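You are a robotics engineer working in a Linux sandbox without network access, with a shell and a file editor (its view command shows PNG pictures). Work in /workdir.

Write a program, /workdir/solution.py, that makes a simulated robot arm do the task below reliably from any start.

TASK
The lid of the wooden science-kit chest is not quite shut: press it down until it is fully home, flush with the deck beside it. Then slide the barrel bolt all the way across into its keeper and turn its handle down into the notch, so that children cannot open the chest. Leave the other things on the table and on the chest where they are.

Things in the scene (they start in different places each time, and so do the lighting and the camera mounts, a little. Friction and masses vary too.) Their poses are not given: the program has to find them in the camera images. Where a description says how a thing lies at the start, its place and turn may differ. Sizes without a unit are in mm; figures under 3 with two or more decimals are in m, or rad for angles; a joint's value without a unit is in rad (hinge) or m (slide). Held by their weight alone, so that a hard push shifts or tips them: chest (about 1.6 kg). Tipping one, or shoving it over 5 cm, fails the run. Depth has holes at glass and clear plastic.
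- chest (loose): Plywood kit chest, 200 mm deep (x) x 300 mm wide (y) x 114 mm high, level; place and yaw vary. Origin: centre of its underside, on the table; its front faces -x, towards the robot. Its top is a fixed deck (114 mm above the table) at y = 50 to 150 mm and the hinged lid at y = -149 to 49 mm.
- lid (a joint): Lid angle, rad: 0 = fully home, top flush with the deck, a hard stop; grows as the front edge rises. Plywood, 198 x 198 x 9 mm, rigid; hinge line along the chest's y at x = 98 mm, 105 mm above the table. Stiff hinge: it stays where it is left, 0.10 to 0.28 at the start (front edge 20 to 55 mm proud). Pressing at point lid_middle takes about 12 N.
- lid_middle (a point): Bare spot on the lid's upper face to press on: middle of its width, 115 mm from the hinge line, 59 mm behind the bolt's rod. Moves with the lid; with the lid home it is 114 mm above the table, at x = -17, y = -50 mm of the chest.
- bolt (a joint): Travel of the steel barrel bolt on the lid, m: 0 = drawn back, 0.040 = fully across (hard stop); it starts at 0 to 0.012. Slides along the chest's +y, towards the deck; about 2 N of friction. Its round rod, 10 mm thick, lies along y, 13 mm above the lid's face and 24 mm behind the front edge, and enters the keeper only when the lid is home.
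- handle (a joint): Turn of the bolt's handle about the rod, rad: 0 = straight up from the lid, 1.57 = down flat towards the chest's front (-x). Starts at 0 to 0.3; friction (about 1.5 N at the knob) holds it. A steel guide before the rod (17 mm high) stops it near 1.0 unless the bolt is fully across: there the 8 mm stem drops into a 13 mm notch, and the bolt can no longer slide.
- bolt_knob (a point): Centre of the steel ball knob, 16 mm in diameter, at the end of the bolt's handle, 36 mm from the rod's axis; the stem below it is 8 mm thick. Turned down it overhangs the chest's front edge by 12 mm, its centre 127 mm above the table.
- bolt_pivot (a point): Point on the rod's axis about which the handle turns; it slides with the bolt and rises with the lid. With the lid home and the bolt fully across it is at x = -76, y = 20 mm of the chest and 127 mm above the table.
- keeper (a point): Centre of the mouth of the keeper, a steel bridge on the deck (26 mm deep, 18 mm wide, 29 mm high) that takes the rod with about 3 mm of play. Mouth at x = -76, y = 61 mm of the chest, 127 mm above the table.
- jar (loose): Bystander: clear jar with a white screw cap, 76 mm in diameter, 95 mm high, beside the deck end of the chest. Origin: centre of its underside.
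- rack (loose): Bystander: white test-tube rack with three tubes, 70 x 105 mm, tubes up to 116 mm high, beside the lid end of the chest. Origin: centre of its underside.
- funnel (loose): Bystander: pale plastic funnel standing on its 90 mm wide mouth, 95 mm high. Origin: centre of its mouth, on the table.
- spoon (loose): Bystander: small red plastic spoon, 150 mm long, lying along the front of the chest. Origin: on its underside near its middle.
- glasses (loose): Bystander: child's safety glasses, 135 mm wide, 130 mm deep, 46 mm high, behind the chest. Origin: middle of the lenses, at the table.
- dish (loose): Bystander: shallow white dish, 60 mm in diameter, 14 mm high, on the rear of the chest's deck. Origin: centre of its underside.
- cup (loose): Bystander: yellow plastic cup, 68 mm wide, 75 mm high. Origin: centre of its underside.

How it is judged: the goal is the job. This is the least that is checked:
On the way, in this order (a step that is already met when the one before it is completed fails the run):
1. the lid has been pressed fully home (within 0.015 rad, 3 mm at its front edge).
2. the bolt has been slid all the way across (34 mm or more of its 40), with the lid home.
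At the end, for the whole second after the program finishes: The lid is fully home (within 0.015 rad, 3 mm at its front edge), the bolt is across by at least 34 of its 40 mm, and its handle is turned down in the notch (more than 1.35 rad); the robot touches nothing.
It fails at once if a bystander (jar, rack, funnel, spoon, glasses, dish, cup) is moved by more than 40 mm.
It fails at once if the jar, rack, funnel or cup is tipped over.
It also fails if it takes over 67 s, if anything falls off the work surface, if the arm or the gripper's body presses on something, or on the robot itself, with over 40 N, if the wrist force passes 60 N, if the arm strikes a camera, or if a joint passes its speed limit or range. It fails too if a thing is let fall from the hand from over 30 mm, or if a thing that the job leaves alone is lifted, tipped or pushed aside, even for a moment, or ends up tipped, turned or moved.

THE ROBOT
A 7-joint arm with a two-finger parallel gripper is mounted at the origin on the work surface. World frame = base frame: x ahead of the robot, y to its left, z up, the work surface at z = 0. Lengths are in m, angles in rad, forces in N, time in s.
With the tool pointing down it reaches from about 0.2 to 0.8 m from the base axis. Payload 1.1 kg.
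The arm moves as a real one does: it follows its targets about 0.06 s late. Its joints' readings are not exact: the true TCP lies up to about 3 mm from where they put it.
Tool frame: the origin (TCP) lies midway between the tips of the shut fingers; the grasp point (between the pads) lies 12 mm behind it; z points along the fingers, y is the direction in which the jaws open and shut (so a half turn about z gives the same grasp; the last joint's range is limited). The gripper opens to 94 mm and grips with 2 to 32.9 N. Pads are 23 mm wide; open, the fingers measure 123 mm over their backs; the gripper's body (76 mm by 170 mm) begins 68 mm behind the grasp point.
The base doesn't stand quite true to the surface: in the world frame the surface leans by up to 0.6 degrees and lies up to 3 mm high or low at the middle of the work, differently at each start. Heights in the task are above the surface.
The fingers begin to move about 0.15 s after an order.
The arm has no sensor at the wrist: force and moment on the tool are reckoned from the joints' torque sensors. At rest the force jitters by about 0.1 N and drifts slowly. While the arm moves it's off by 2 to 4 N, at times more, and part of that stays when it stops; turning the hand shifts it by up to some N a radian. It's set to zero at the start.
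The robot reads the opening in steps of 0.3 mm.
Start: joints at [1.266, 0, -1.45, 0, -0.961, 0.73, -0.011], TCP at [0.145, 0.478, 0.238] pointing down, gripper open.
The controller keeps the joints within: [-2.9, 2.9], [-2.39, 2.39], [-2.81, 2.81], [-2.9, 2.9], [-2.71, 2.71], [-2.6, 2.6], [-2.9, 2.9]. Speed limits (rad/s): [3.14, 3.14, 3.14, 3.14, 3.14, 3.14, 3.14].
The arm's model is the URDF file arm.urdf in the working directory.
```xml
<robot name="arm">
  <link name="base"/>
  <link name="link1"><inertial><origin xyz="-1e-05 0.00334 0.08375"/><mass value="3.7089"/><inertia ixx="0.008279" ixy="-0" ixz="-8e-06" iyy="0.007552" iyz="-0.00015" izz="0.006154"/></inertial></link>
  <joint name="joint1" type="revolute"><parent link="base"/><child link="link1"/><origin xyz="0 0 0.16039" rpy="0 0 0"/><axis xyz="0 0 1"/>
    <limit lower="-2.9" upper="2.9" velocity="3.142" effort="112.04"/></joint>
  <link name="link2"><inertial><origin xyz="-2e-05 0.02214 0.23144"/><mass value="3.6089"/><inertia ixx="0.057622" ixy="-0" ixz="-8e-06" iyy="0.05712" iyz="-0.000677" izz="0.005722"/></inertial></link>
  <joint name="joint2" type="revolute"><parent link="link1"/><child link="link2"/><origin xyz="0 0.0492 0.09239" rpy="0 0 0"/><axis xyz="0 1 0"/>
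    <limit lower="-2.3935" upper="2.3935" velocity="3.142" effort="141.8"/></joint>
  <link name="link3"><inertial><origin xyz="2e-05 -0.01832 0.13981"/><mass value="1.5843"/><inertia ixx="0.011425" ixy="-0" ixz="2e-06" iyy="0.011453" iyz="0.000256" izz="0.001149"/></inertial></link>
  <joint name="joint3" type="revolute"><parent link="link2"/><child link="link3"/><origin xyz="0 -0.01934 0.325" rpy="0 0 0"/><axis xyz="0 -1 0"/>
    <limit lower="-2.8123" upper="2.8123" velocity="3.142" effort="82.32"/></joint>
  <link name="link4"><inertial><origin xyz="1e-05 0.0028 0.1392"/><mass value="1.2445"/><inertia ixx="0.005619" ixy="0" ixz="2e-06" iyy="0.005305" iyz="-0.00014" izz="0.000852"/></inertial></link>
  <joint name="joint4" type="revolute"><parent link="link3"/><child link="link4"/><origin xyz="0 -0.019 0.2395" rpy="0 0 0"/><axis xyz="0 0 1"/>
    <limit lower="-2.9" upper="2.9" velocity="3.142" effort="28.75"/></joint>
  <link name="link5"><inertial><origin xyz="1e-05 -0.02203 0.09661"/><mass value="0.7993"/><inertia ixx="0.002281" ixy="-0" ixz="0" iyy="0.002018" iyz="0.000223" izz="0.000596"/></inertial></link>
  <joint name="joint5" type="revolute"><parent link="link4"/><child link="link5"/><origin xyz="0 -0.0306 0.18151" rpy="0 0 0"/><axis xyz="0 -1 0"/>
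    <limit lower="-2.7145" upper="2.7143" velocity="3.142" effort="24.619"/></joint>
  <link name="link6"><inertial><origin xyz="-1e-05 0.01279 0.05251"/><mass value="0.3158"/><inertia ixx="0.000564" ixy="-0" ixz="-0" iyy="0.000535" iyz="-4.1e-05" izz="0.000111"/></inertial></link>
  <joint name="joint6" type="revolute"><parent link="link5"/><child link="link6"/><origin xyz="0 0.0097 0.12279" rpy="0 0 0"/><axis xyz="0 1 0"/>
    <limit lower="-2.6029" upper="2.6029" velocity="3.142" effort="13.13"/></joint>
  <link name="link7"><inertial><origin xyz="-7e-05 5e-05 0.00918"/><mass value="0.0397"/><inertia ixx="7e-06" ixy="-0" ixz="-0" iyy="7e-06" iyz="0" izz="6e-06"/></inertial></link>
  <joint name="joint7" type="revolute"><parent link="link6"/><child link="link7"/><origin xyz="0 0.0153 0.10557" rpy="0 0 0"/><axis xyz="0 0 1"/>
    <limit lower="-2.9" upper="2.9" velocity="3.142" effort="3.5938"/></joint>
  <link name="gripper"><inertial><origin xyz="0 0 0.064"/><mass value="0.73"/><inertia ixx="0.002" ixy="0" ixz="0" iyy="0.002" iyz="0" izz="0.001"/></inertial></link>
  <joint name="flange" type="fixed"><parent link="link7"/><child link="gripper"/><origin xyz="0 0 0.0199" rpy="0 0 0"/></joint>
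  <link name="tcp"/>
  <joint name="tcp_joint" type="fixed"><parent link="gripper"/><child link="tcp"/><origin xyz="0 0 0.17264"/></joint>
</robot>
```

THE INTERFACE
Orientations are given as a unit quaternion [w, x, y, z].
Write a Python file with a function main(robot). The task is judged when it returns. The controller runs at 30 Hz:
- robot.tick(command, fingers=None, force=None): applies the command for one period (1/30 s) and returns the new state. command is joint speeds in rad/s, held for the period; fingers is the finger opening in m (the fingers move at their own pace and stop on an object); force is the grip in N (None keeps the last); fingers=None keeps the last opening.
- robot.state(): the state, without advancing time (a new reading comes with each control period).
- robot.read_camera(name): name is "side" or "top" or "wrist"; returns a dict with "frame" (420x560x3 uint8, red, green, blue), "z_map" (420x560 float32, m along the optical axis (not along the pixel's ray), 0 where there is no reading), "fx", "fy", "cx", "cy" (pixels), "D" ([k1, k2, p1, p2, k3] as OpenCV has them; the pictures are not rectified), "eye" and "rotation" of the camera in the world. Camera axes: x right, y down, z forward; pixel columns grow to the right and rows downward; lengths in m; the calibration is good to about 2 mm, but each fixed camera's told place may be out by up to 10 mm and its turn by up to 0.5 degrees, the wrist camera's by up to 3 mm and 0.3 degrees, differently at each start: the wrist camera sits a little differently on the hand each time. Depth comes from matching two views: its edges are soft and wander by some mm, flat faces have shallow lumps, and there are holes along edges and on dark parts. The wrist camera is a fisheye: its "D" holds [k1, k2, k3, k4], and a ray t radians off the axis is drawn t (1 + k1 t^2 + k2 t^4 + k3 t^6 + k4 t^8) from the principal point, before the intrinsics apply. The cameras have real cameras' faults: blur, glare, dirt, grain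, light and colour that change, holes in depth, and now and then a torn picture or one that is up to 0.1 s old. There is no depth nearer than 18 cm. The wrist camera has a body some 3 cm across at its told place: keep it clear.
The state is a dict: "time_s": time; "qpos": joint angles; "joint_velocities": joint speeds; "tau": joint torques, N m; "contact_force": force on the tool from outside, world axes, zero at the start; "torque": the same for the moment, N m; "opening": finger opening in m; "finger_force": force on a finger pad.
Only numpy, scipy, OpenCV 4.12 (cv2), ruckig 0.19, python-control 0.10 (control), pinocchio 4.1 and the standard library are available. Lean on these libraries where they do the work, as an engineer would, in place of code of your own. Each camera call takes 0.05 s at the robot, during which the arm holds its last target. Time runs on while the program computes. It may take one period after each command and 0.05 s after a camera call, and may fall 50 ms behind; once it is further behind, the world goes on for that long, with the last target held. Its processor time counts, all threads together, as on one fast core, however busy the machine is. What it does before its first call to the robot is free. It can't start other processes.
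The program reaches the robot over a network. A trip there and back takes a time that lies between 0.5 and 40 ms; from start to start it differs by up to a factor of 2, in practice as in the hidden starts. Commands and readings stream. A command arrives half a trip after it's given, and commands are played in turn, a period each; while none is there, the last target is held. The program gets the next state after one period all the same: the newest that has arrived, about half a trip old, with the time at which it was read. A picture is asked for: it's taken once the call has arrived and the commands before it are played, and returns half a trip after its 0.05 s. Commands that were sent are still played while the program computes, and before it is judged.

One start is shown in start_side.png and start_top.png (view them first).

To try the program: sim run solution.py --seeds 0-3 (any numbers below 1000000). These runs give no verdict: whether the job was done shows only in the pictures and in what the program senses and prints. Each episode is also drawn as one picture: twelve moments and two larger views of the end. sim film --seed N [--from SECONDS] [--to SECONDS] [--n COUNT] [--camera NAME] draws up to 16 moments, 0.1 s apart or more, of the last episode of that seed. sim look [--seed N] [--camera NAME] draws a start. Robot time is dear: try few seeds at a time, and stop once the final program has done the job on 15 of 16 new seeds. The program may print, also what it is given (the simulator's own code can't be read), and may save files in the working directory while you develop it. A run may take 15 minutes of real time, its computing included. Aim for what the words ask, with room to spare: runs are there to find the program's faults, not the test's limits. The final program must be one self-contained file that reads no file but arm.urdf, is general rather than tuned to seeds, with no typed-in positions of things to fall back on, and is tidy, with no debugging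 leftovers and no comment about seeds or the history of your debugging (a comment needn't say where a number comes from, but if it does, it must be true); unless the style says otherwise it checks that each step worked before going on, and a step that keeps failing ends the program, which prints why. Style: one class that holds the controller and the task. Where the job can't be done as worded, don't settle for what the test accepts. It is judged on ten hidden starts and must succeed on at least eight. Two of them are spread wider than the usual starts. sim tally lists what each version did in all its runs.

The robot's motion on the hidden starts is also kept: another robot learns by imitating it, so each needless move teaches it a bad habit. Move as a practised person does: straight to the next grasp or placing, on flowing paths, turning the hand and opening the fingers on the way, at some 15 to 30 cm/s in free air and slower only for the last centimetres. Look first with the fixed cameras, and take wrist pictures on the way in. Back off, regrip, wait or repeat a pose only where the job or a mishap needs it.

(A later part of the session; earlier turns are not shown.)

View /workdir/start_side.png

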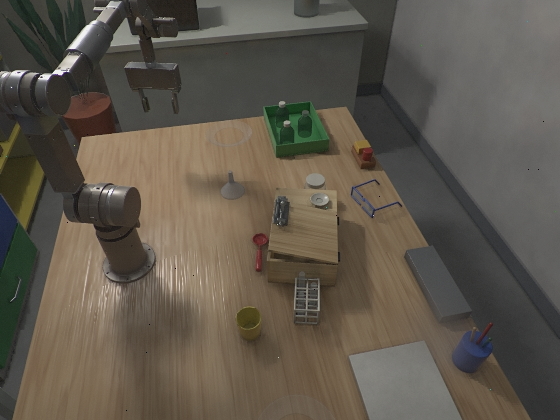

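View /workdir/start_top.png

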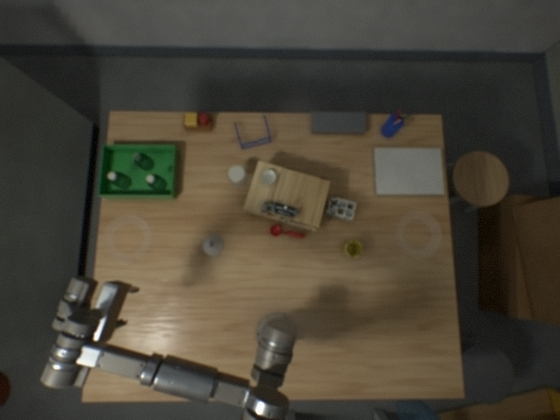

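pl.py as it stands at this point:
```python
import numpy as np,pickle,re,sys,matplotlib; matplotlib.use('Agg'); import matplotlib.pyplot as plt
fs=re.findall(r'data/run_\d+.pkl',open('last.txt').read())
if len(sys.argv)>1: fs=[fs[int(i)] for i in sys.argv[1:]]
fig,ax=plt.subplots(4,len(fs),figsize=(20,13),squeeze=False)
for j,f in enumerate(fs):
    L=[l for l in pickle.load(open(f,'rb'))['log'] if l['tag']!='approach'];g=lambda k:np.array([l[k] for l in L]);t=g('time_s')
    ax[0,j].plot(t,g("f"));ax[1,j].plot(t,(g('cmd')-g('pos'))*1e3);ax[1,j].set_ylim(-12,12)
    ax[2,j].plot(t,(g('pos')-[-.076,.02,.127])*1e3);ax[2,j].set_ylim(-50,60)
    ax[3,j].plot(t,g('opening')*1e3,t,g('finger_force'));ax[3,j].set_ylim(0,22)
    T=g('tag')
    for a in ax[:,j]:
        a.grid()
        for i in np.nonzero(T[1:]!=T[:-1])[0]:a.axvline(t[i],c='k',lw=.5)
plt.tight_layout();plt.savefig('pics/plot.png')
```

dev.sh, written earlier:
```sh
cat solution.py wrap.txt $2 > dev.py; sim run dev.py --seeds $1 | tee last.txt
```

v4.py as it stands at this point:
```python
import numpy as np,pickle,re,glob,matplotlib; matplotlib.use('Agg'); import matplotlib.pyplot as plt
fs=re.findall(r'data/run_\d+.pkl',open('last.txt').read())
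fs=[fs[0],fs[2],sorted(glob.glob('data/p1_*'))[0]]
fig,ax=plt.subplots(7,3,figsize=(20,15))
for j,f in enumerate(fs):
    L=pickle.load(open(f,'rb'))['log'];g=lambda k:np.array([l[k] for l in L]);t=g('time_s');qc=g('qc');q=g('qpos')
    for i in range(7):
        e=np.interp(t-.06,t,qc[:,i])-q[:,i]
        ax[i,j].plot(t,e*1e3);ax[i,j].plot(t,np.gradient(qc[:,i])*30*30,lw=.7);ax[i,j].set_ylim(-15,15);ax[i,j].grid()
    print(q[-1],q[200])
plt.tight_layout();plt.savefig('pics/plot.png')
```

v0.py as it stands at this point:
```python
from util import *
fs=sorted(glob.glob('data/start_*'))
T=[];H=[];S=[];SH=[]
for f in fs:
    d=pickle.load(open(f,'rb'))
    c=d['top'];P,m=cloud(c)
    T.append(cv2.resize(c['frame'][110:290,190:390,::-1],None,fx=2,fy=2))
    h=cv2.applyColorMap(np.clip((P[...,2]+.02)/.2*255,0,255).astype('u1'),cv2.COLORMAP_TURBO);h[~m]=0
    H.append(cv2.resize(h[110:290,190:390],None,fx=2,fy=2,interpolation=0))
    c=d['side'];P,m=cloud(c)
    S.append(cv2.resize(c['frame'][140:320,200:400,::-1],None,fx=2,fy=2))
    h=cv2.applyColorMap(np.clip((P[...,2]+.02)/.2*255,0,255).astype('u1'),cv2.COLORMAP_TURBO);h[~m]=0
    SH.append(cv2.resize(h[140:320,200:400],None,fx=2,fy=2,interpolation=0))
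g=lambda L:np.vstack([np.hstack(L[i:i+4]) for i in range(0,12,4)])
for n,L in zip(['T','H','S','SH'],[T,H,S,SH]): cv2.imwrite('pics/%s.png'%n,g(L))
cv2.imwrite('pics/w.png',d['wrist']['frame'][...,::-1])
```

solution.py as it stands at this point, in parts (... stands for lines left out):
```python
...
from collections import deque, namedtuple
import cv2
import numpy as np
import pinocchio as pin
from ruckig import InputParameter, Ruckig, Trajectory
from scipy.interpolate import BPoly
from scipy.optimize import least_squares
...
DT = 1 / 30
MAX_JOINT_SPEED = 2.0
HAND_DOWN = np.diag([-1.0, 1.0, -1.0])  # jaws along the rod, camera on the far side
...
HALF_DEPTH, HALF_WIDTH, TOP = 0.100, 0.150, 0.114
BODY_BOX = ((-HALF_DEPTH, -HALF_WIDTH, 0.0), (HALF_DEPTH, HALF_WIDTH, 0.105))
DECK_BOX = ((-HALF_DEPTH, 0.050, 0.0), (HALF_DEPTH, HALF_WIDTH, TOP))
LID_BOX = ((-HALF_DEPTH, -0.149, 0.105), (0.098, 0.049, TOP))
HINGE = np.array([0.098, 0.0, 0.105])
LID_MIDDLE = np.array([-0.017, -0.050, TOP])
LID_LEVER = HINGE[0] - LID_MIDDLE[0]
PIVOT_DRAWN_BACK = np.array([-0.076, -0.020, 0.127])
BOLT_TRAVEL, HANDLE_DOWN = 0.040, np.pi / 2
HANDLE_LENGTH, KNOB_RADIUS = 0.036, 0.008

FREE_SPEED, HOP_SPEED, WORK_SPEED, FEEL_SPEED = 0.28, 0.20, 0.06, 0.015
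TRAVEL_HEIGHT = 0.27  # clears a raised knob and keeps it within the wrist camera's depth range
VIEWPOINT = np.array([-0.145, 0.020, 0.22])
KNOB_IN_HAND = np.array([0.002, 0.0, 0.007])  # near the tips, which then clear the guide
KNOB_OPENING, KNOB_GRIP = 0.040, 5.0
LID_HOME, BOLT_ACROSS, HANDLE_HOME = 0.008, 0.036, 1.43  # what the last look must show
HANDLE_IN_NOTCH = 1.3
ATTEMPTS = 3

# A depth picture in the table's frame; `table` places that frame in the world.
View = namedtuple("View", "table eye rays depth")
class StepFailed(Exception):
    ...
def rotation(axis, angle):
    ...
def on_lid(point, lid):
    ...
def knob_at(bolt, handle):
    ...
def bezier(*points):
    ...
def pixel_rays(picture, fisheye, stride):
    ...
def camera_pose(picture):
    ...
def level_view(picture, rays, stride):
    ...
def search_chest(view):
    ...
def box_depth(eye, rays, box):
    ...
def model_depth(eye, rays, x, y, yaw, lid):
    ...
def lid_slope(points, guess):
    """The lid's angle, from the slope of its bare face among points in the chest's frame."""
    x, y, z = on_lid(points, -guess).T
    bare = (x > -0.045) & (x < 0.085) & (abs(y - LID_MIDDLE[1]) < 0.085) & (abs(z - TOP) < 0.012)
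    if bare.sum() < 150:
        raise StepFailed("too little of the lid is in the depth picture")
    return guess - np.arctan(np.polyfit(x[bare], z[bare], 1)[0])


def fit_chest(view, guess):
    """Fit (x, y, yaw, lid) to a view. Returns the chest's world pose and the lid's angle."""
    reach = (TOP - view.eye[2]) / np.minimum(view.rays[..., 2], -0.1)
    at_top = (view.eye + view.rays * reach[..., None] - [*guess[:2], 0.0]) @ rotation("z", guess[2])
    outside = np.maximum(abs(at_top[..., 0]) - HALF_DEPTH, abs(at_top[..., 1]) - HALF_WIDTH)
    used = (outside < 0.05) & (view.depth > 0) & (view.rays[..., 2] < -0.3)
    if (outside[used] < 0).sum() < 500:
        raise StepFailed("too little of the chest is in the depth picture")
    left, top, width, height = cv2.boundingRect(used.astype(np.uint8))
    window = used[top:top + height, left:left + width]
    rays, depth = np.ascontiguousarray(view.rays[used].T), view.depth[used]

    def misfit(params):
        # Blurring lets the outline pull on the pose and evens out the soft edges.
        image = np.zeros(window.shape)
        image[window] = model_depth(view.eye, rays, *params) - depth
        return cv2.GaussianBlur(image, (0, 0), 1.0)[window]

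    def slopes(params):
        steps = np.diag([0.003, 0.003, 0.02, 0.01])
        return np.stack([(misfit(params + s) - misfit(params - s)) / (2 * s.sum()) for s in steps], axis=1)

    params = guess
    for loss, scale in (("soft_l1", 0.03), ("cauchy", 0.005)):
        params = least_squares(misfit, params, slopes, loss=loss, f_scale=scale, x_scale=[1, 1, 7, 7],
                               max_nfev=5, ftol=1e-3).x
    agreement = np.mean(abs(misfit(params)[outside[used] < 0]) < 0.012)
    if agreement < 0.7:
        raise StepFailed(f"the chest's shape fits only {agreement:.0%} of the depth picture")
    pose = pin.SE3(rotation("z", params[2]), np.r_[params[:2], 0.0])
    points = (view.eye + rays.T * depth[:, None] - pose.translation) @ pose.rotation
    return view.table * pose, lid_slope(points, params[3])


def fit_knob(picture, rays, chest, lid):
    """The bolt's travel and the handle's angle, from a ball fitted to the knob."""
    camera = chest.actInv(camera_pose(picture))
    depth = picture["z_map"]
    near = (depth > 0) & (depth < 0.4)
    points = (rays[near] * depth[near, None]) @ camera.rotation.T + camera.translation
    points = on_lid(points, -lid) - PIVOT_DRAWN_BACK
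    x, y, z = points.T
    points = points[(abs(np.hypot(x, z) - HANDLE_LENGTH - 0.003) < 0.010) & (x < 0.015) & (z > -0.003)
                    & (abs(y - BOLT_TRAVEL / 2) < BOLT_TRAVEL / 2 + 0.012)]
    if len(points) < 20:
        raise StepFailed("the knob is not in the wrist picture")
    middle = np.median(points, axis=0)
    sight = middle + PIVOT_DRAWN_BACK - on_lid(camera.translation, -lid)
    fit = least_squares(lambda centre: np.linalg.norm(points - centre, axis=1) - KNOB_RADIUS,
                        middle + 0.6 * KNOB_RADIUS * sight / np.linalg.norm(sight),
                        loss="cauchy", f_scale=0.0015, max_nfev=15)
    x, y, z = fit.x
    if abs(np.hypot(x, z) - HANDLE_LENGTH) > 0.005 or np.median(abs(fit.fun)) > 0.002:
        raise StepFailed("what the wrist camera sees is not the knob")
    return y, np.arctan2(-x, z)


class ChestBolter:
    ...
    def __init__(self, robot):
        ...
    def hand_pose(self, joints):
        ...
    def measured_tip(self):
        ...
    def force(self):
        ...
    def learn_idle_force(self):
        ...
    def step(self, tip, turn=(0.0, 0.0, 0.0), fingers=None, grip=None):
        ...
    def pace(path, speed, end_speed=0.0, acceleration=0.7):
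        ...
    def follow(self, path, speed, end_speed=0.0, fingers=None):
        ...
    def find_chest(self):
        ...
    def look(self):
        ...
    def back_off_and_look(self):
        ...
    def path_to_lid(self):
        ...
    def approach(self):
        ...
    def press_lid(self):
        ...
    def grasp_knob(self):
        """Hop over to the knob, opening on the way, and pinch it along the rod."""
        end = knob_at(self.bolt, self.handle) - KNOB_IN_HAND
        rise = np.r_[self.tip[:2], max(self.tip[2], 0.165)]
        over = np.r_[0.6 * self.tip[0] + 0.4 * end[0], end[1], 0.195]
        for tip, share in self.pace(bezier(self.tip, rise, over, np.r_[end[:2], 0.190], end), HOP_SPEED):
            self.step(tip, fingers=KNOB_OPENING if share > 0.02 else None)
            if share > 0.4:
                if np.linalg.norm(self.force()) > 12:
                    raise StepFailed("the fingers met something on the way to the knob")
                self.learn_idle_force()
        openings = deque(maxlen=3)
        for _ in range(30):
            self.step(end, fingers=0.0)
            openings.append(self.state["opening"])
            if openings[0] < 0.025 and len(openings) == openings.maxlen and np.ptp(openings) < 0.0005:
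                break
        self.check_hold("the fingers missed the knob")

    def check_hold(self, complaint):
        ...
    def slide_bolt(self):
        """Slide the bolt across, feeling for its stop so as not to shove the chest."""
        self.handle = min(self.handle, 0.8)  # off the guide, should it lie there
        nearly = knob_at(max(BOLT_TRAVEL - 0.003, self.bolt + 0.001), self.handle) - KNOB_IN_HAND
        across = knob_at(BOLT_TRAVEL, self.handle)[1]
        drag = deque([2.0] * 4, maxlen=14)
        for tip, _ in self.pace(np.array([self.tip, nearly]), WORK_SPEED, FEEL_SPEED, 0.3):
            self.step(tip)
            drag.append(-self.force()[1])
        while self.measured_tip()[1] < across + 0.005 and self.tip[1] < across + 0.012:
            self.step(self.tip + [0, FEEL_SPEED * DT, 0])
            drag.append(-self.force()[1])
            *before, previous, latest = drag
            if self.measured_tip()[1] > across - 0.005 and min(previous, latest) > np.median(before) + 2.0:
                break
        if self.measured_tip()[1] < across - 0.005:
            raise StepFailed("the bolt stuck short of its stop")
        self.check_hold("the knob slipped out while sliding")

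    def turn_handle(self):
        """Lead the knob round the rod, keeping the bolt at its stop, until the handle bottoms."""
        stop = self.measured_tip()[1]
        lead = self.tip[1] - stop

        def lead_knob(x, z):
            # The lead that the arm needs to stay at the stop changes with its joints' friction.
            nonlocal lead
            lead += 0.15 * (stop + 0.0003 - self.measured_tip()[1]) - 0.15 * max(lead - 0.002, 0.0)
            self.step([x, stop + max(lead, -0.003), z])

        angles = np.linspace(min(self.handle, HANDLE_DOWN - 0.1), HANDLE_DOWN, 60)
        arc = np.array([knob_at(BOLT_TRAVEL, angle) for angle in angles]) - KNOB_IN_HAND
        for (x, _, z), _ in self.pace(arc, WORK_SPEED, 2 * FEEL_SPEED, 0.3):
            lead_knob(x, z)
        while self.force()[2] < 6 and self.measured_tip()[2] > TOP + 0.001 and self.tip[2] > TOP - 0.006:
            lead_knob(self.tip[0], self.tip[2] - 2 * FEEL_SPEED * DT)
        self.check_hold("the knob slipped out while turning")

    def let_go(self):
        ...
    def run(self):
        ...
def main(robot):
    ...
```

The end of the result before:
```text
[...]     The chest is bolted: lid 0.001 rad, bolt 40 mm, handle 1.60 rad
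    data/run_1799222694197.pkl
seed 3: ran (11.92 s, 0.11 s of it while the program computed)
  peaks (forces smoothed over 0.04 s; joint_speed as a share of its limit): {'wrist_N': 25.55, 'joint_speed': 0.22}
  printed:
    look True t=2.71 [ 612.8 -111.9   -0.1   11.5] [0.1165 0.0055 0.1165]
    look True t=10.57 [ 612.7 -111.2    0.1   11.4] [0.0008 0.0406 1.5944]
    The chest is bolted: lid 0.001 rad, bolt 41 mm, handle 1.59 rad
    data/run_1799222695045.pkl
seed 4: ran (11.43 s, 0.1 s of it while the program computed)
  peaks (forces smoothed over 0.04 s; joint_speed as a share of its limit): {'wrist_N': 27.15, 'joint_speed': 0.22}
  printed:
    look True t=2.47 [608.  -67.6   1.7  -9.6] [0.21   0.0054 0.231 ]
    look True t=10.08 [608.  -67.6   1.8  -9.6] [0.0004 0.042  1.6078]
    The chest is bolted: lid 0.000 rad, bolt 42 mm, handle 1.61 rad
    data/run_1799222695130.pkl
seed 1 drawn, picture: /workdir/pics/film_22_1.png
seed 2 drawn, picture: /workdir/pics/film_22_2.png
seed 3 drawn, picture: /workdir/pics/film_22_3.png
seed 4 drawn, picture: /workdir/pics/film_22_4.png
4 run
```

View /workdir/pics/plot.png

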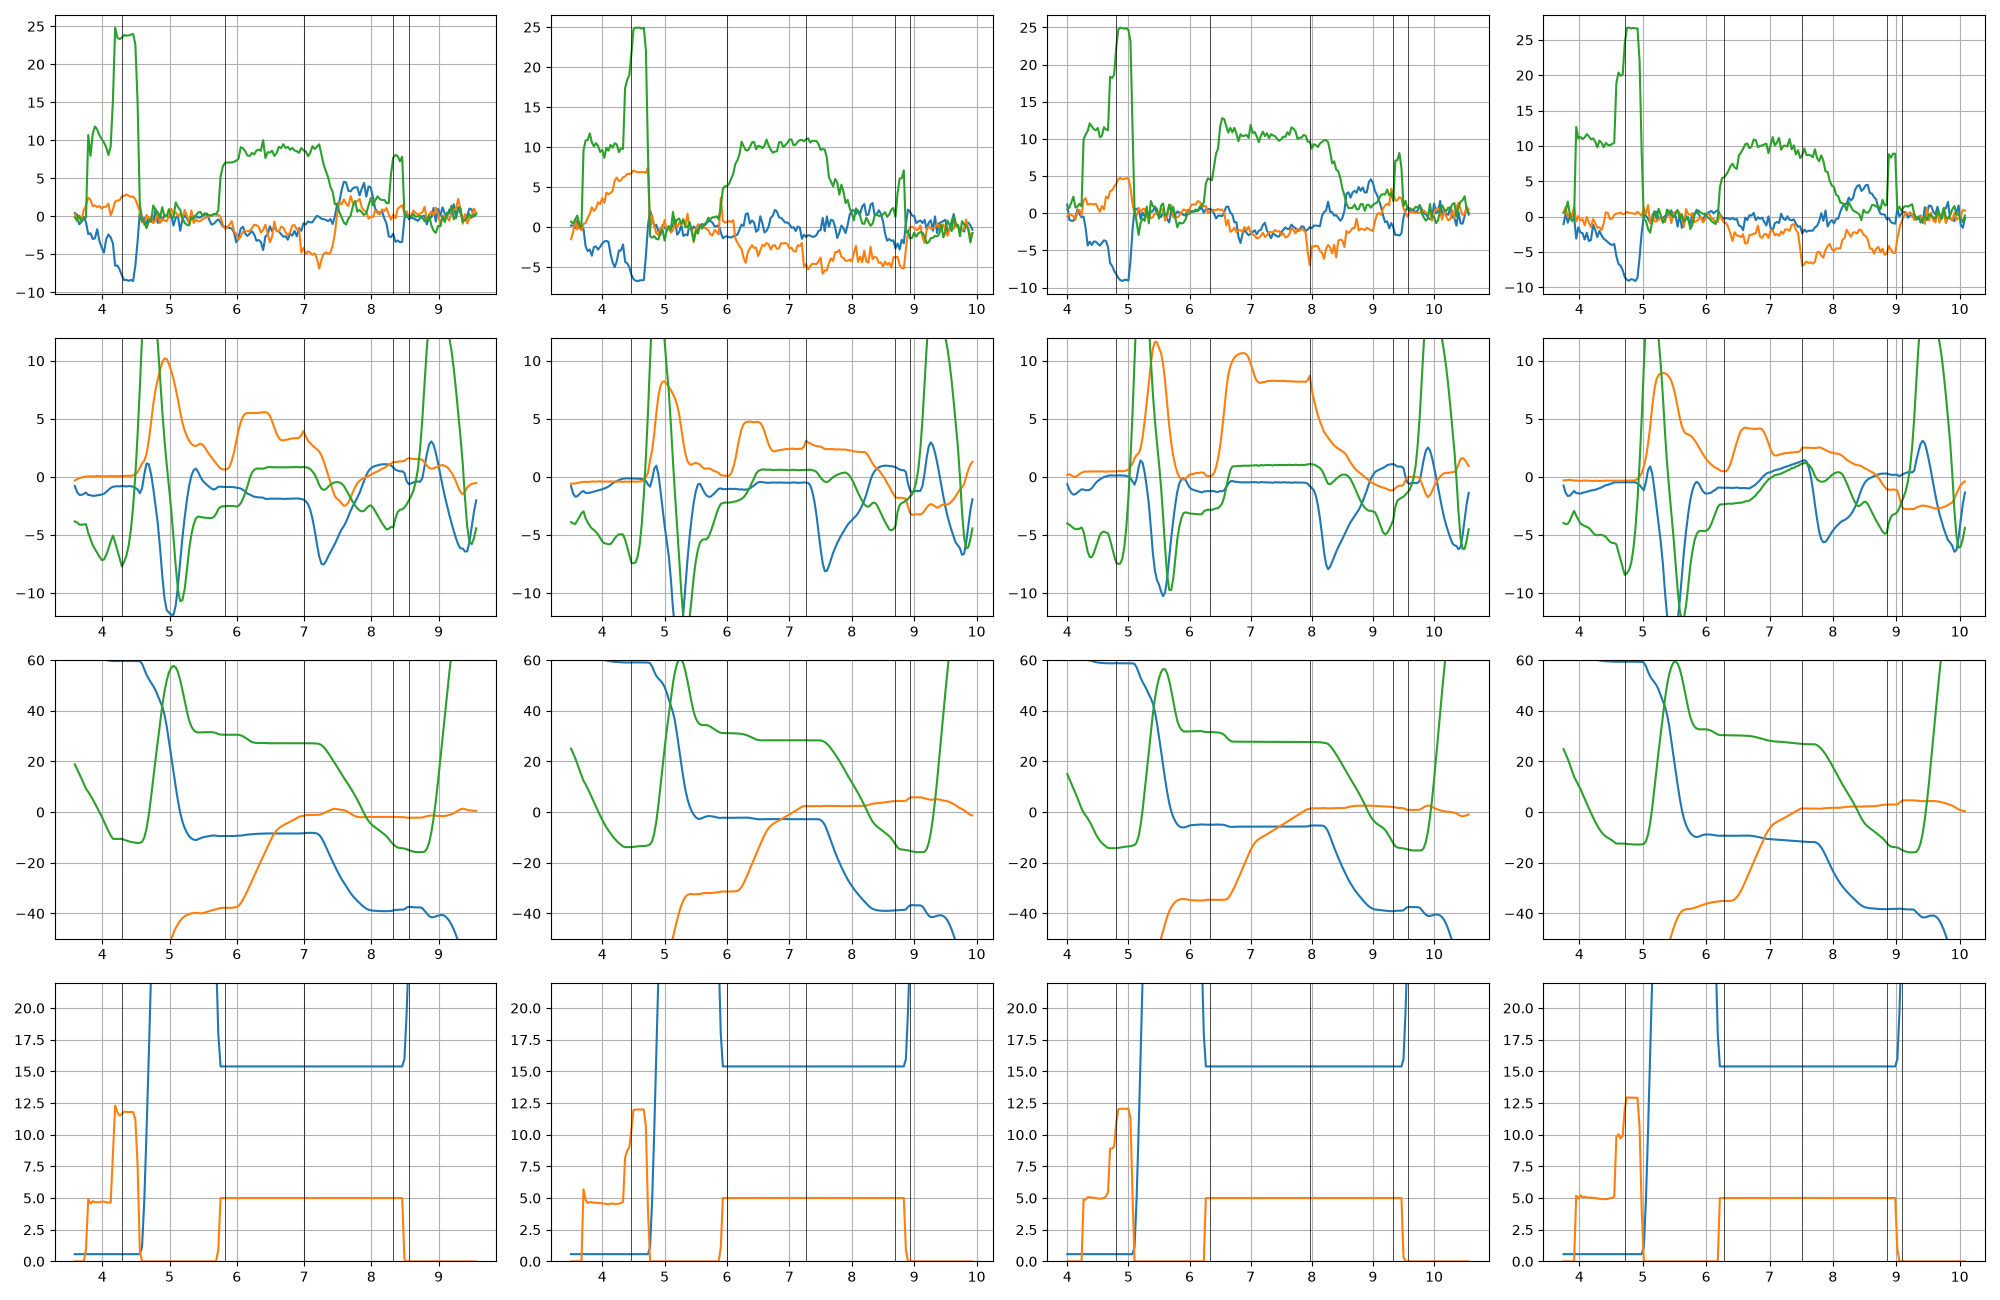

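```bash
cd /workdir; cat > v4.py <<'E'
import numpy as np,pickle,re,glob,matplotlib; matplotlib.use('Agg'); import matplotlib.pyplot as plt
fs=re.findall(r'data/run_\d+.pkl',open('last.txt').read())
fig,ax=plt.subplots(6,4,figsize=(20,14))
for j,f in enumerate(fs):
    L=pickle.load(open(f,'rb'))['log'][90:];g=lambda k:np.array([l[k] for l in L]);t=g('time_s');qc=g('qc');q=g('qpos')
    for r,i in enumerate([0,1,2,3]):
        e=np.interp(t-.06,t,qc[:,i])-q[:,i]
        ax[r,j].plot(t,e*1e3);ax[r,j].plot(t,np.gradient(qc[:,i])*30*100,lw=.7);ax[r,j].set_ylim(-15,15);ax[r,j].grid()
    ax[4,j].plot(t,qc[:,0],t,q[:,0]);ax[5,j].plot(t,g('tau')[:,0])
plt.tight_layout();plt.savefig('pics/plot.png')
E
python v4.py
```

View /workdir/pics/plot.png

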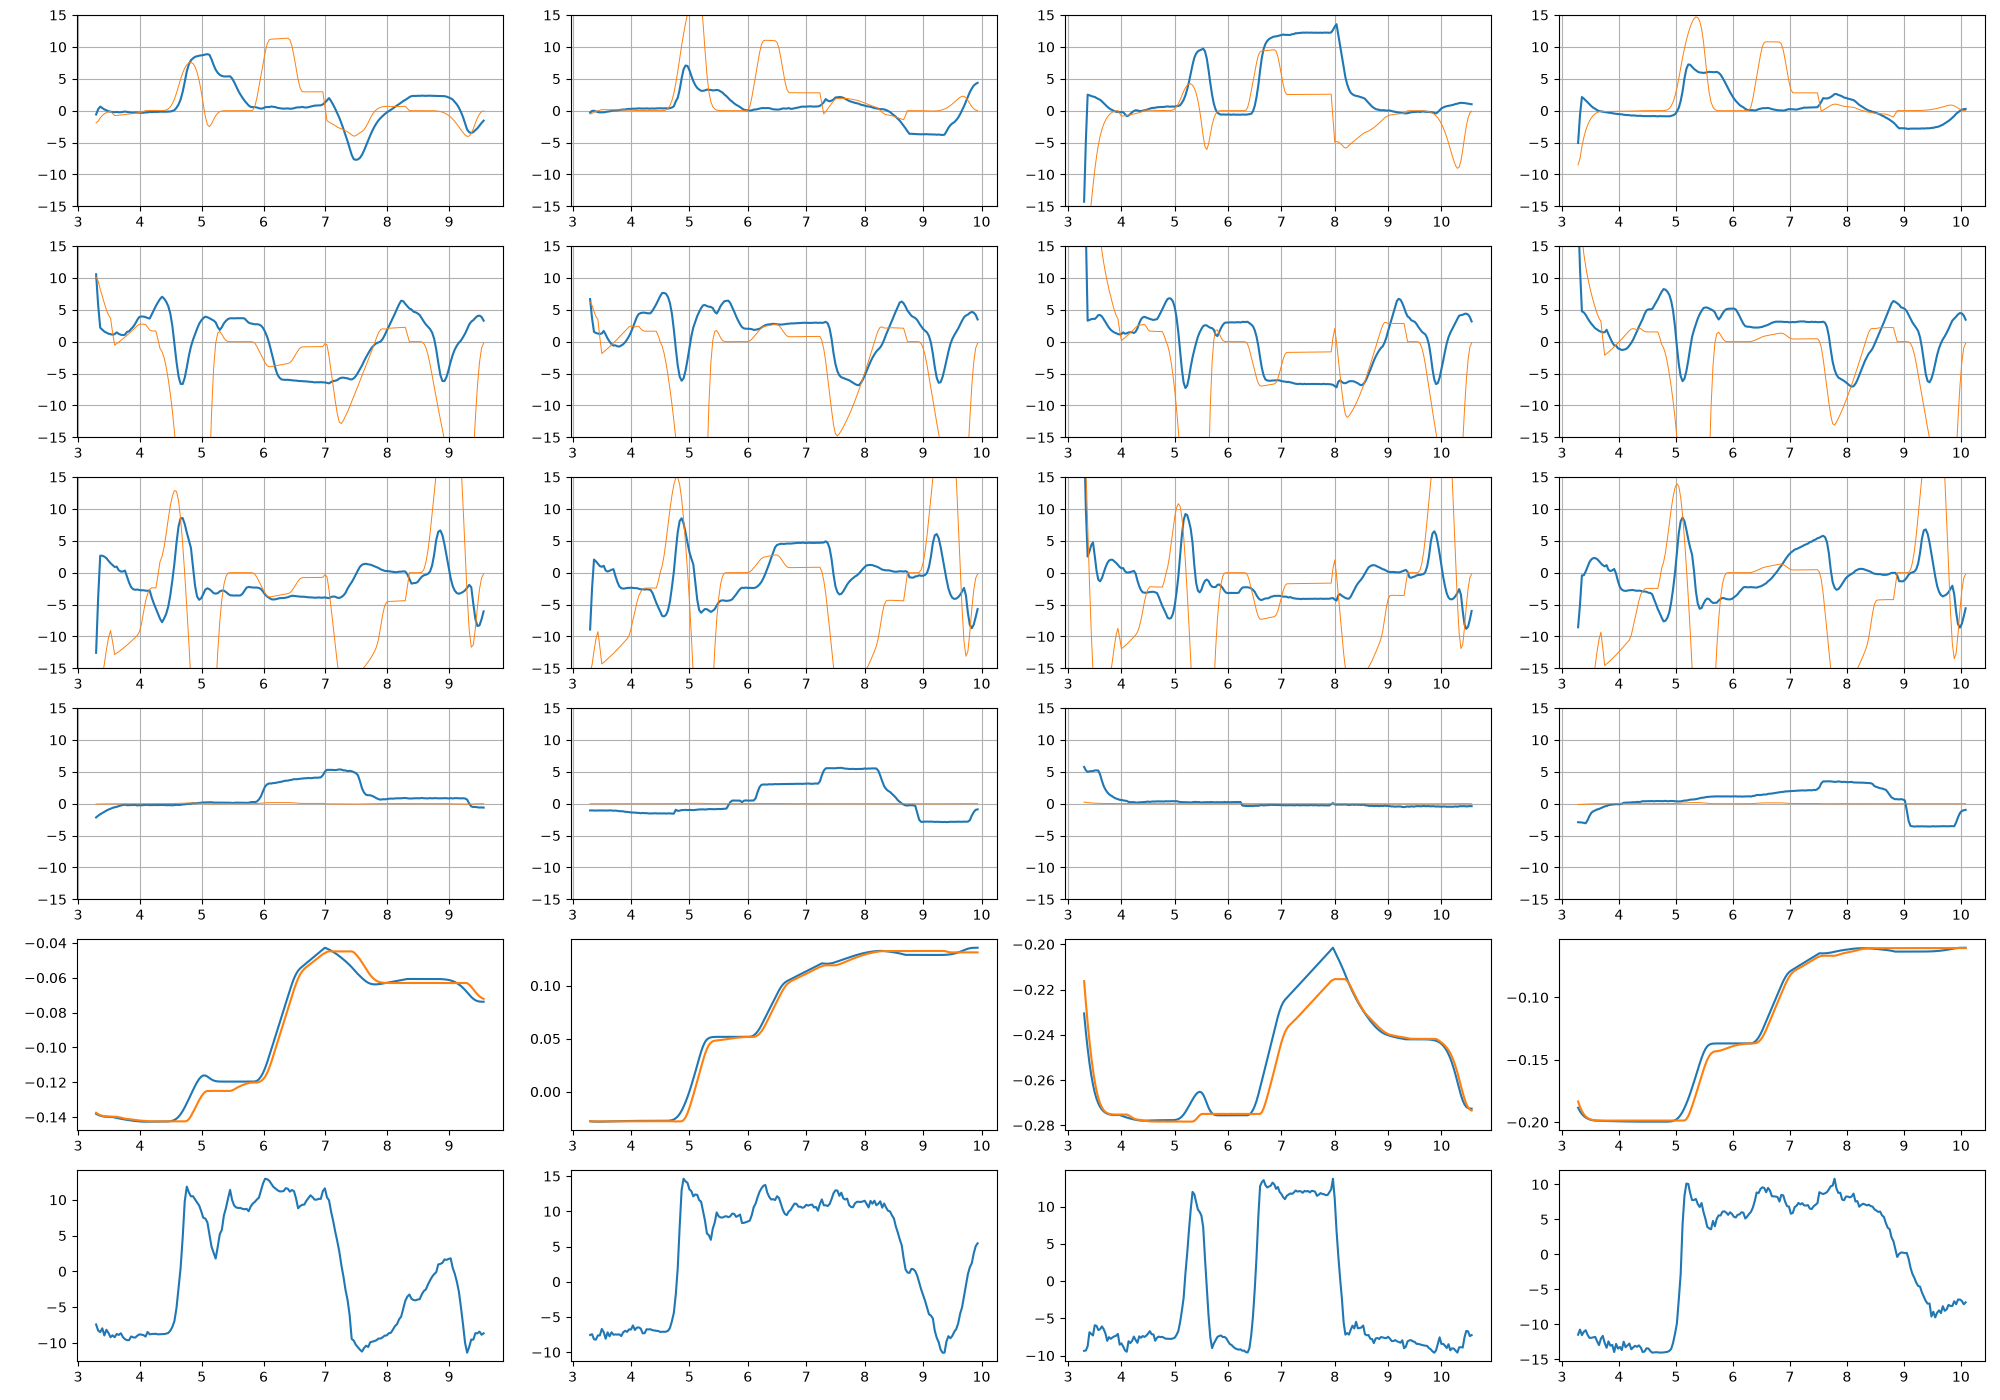

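```bash
cd /workdir; python - <<'E'
s=open('solution.py').read()
def rep(a,b):
    global s
    assert a in s,a
    s=s.replace(a,b)
rep('self.tip[1] < across + 0.012','self.tip[1] < across + 0.018')
rep('''        lead = self.tip[1] - stop

        def lead_knob(x, z):
            # The lead that the arm needs to stay at the stop changes with its joints' friction.
            nonlocal lead
            lead += 0.15 * (stop + 0.0003 - self.measured_tip()[1]) - 0.15 * max(lead - 0.002, 0.0)
            self.step([x, stop + max(lead, -0.003), z])
''','''        # Friction makes the base joint trail its target by some mm at the hand. If the turn
        # reverses that joint, give the lead back at once; feedback takes care of the rest.
        base_reverses = np.cross(self.frame.act(self.tip), self.frame.rotation[:, 0])[2] > 0
        surplus = max(0.004, self.tip[1] - stop - 0.001) if base_reverses else 0.001

        def lead_knob(x, z):
            nonlocal surplus
            y = self.tip[1] - 0.3 * surplus + 0.15 * (stop + 0.0003 - self.measured_tip()[1])
            surplus *= 0.7
            self.step([x, np.clip(y, stop - 0.010, stop + 0.012), z])
''')
rep('and self.measured_tip()[2] > TOP + 0.001 and self.tip[2] > TOP - 0.006:','and self.tip[2] > TOP - 0.010:')
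rep('''            self.step(tip, fingers=KNOB_OPENING if share > 0.02 else None)
''','''            # The fingers react late, so the order to shut goes out just before the hand arrives.
            self.step(tip, fingers=KNOB_OPENING if 0.02 < share < 0.99 else 0.0)
''')
open('solution.py','w').write(s)
E
sh dev.sh 8-11; python pl.py
```

View /workdir/pics/plot.png

```text
seed 8: ran (10.49 s, 0.12 s of it while the program computed)
  peaks (forces smoothed over 0.04 s; joint_speed as a share of its limit): {'wrist_N': 29.45, 'joint_speed': 0.2}
  printed:
    look True t=1.55 [461.4 201.1   1.   33.1] [0.2563 0.0047 0.1297]
    look True t=9.14 [460.8 201.7   0.   32.9] [0.0001 0.0401 1.5756]
    The chest is bolted: lid 0.000 rad, bolt 40 mm, handle 1.58 rad
    data/run_1799222763962.pkl
seed 9: ran (11.38 s, 0.12 s of it while the program computed)
  peaks (forces smoothed over 0.04 s; joint_speed as a share of its limit): {'wrist_N': 26.44, 'joint_speed': 0.23}
  printed:
    look True t=2.42 [544.6 -71.3   0.3   9.9] [0.2288 0.0118 0.251 ]
    look True t=10.03 [543.9 -69.9   0.3   9.6] [-0.0004  0.0405  1.5804]
    The chest is bolted: lid -0.000 rad, bolt 40 mm, handle 1.58 rad
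    data/run_1799222764551.pkl
seed 10: ran (10.98 s, 0.11 s of it while the program computed)
  peaks (forces smoothed over 0.04 s; joint_speed as a share of its limit): {'wrist_N': 25.67, 'joint_speed': 0.22}
  printed:
    look True t=2.38 [600.  -36.4   0.4 -14.3] [0.1931 0.0014 0.2057]
    look True t=9.63 [600.  -36.6   0.5 -14.6] [0.0005 0.0405 1.6003]
    The chest is bolted: lid 0.001 rad, bolt 41 mm, handle 1.60 rad
    data/run_1799222763594.pkl
seed 11: ran (10.92 s, 0.11 s of it while the program computed)
  peaks (forces smoothed over 0.04 s; joint_speed as a share of its limit): {'wrist_N': 29.46, 'joint_speed': 0.24}
  printed:
    look True t=2.14 [490.4 -43.1  -2.2 -19.4] [0.1268 0.0119 0.0229]
    look True t=9.57 [490.8 -41.3  -2.8 -19.9] [-0.0006  0.0401  1.5866]
    The chest is bolted: lid -0.001 rad, bolt 40 mm, handle 1.59 rad
    data/run_1799222763500.pkl
seed 8 drawn, picture: /workdir/pics/film_26_8.png
seed 9 drawn, picture: /workdir/pics/film_26_9.png
seed 10 drawn, picture: /workdir/pics/film_26_10.png
seed 11 drawn, picture: /workdir/pics/film_26_11.png
4 run
```

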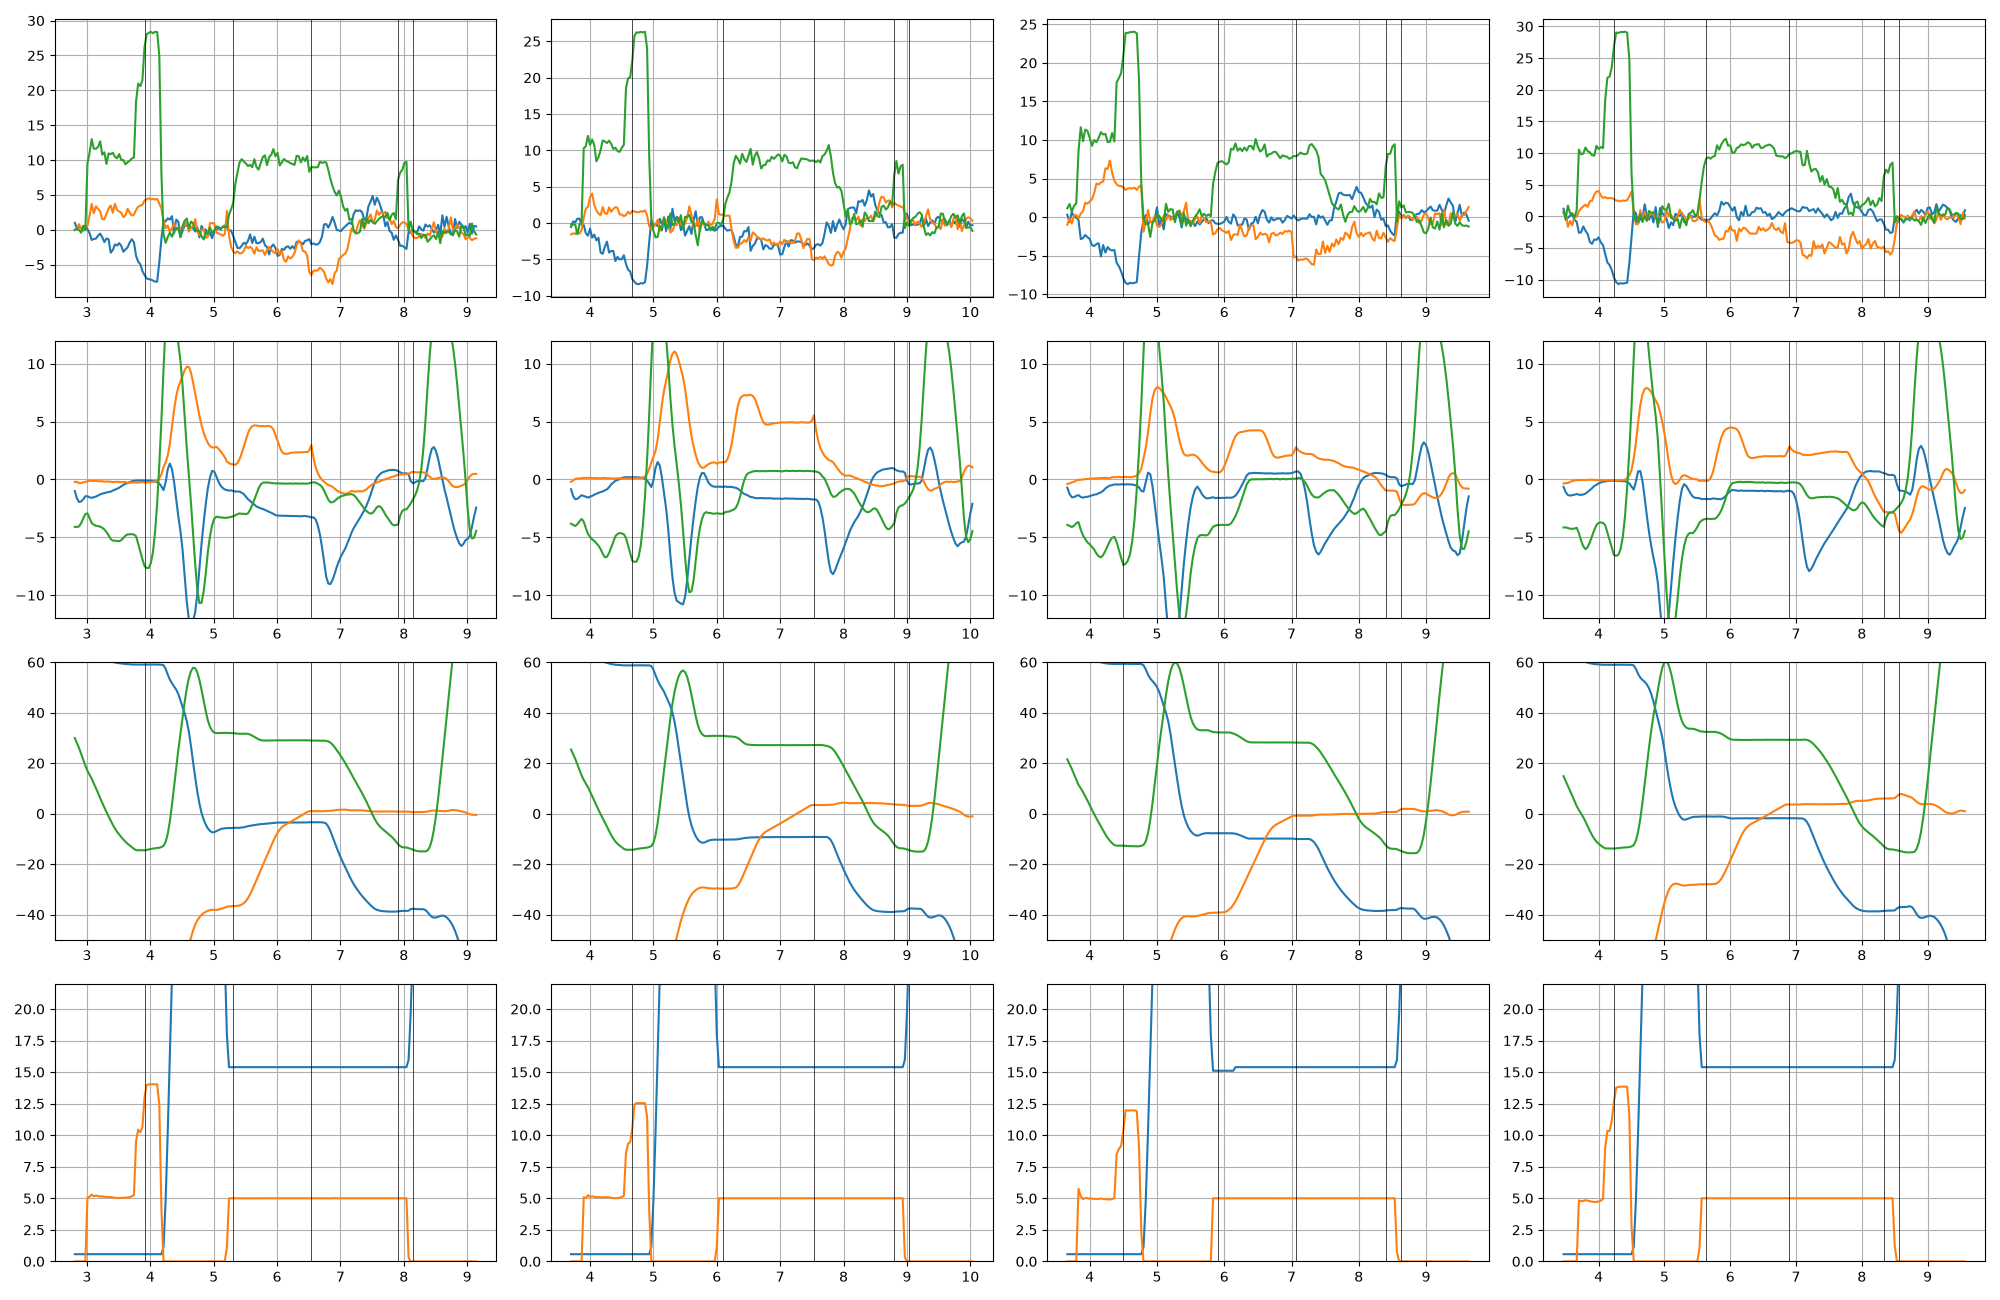

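```bash
cd /workdir; sed -i 's/\[0.002, 0.0, 0.007\]/[0.002, 0.0, 0.0085]/; s/self.measured_tip()\[1\] < across + 0.005 and/self.measured_tip()[1] < across + 0.007 and/' solution.py
cat > t2.py <<'E'
import numpy as np,pickle,glob,cv2,pinocchio as pin
src=open('solution.py').read().replace("    if agreement <","    print('agree %.2f'%agreement,end=' ')\n    if agreement <").replace("    x, y, z = fit.x\n","    x, y, z = fit.x\n    print('n',len(points),'r %.1f med %.2f'%(np.hypot(x,z)*1e3,np.median(abs(fit.fun))*1e3),end=' | ')\n").replace("    if bare.sum()","    print('bare',bare.sum(),end=' ')\n    if bare.sum()")
exec(src)
I=[]
for f in sorted(glob.glob('data/run_*')):
    P=pickle.load(open(f,'rb'))['pics'];c=P[0][1]
    v=level_view(c,pixel_rays(c,False,1),1);T,l=fit_chest(v,np.r_[search_chest(v),.19]);R=pixel_rays(P[1][1],True,1)
    for n,c in P[2:]:
        v=level_view(c,R[::3,::3],3);k=v.table.actInv(T);T,l=fit_chest(v,np.r_[k.translation[:2],pin.rpy.matrixToRpy(k.rotation)[2],l]);fit_knob(c,R,T,l);l=0
        h=cv2.applyColorMap(np.clip((c['z_map']-.15)/.3*255,0,255).astype('u1'),cv2.COLORMAP_TURBO);h[c['z_map']==0]=0
        I.append(np.vstack([c['frame'][80:290,200:450,::-1],h[80:290,200:450]]))
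    print()
I=I[-16:];cv2.imwrite('pics/w.png',np.vstack([np.hstack(I[:8]),np.hstack(I[8:])]))
E
python t2.py
```

View /workdir/pics/w.png

```text
agree 0.94 bare 1277 agree 0.94 bare 505 n 87 r 36.8 med 0.56 | agree 0.94 bare 868 n 84 r 36.2 med 0.50 | 
agree 0.93 bare 1349 agree 0.94 bare 529 n 117 r 36.4 med 0.66 | agree 0.96 bare 869 n 86 r 35.8 med 0.49 | 
agree 0.93 bare 1241 agree 0.94 bare 551 n 97 r 34.8 med 0.47 | agree 0.96 bare 864 n 84 r 35.6 med 0.43 | 
agree 0.94 bare 1277 agree 0.94 bare 513 n 83 r 37.0 med 0.62 | agree 0.95 bare 849 n 71 r 36.6 med 0.39 | 
agree 0.93 bare 1241 agree 0.94 bare 532 n 96 r 35.6 med 0.53 | agree 0.95 bare 869 n 71 r 35.8 med 0.40 | 
agree 0.95 bare 1307 agree 0.95 bare 537 n 79 r 35.3 med 0.46 | agree 0.96 bare 868 n 75 r 35.9 med 0.57 | 
agree 0.92 bare 1239 agree 0.93 bare 492 n 93 r 34.6 med 0.55 | agree 0.95 bare 860 n 68 r 35.3 med 0.44 | 
agree 0.95 bare 1373 agree 0.95 bare 518 n 91 r 35.0 med 0.63 | agree 0.95 bare 869 n 64 r 35.3 med 0.46 | 
agree 0.94 bare 1309 agree 0.95 bare 533 n 96 r 34.9 med 0.59 | agree 0.95 bare 866 n 71 r 36.0 med 0.54 | 
agree 0.94 bare 1362 agree 0.91 bare 544 n 87 r 35.7 med 0.71 | agree 0.95 bare 872 n 75 r 35.6 med 0.39 | 
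agree 0.95 bare 1271 agree 0.92 bare 526 n 89 r 35.8 med 0.57 | agree 0.95 bare 864 n 74 r 35.2 med 0.41 |
```

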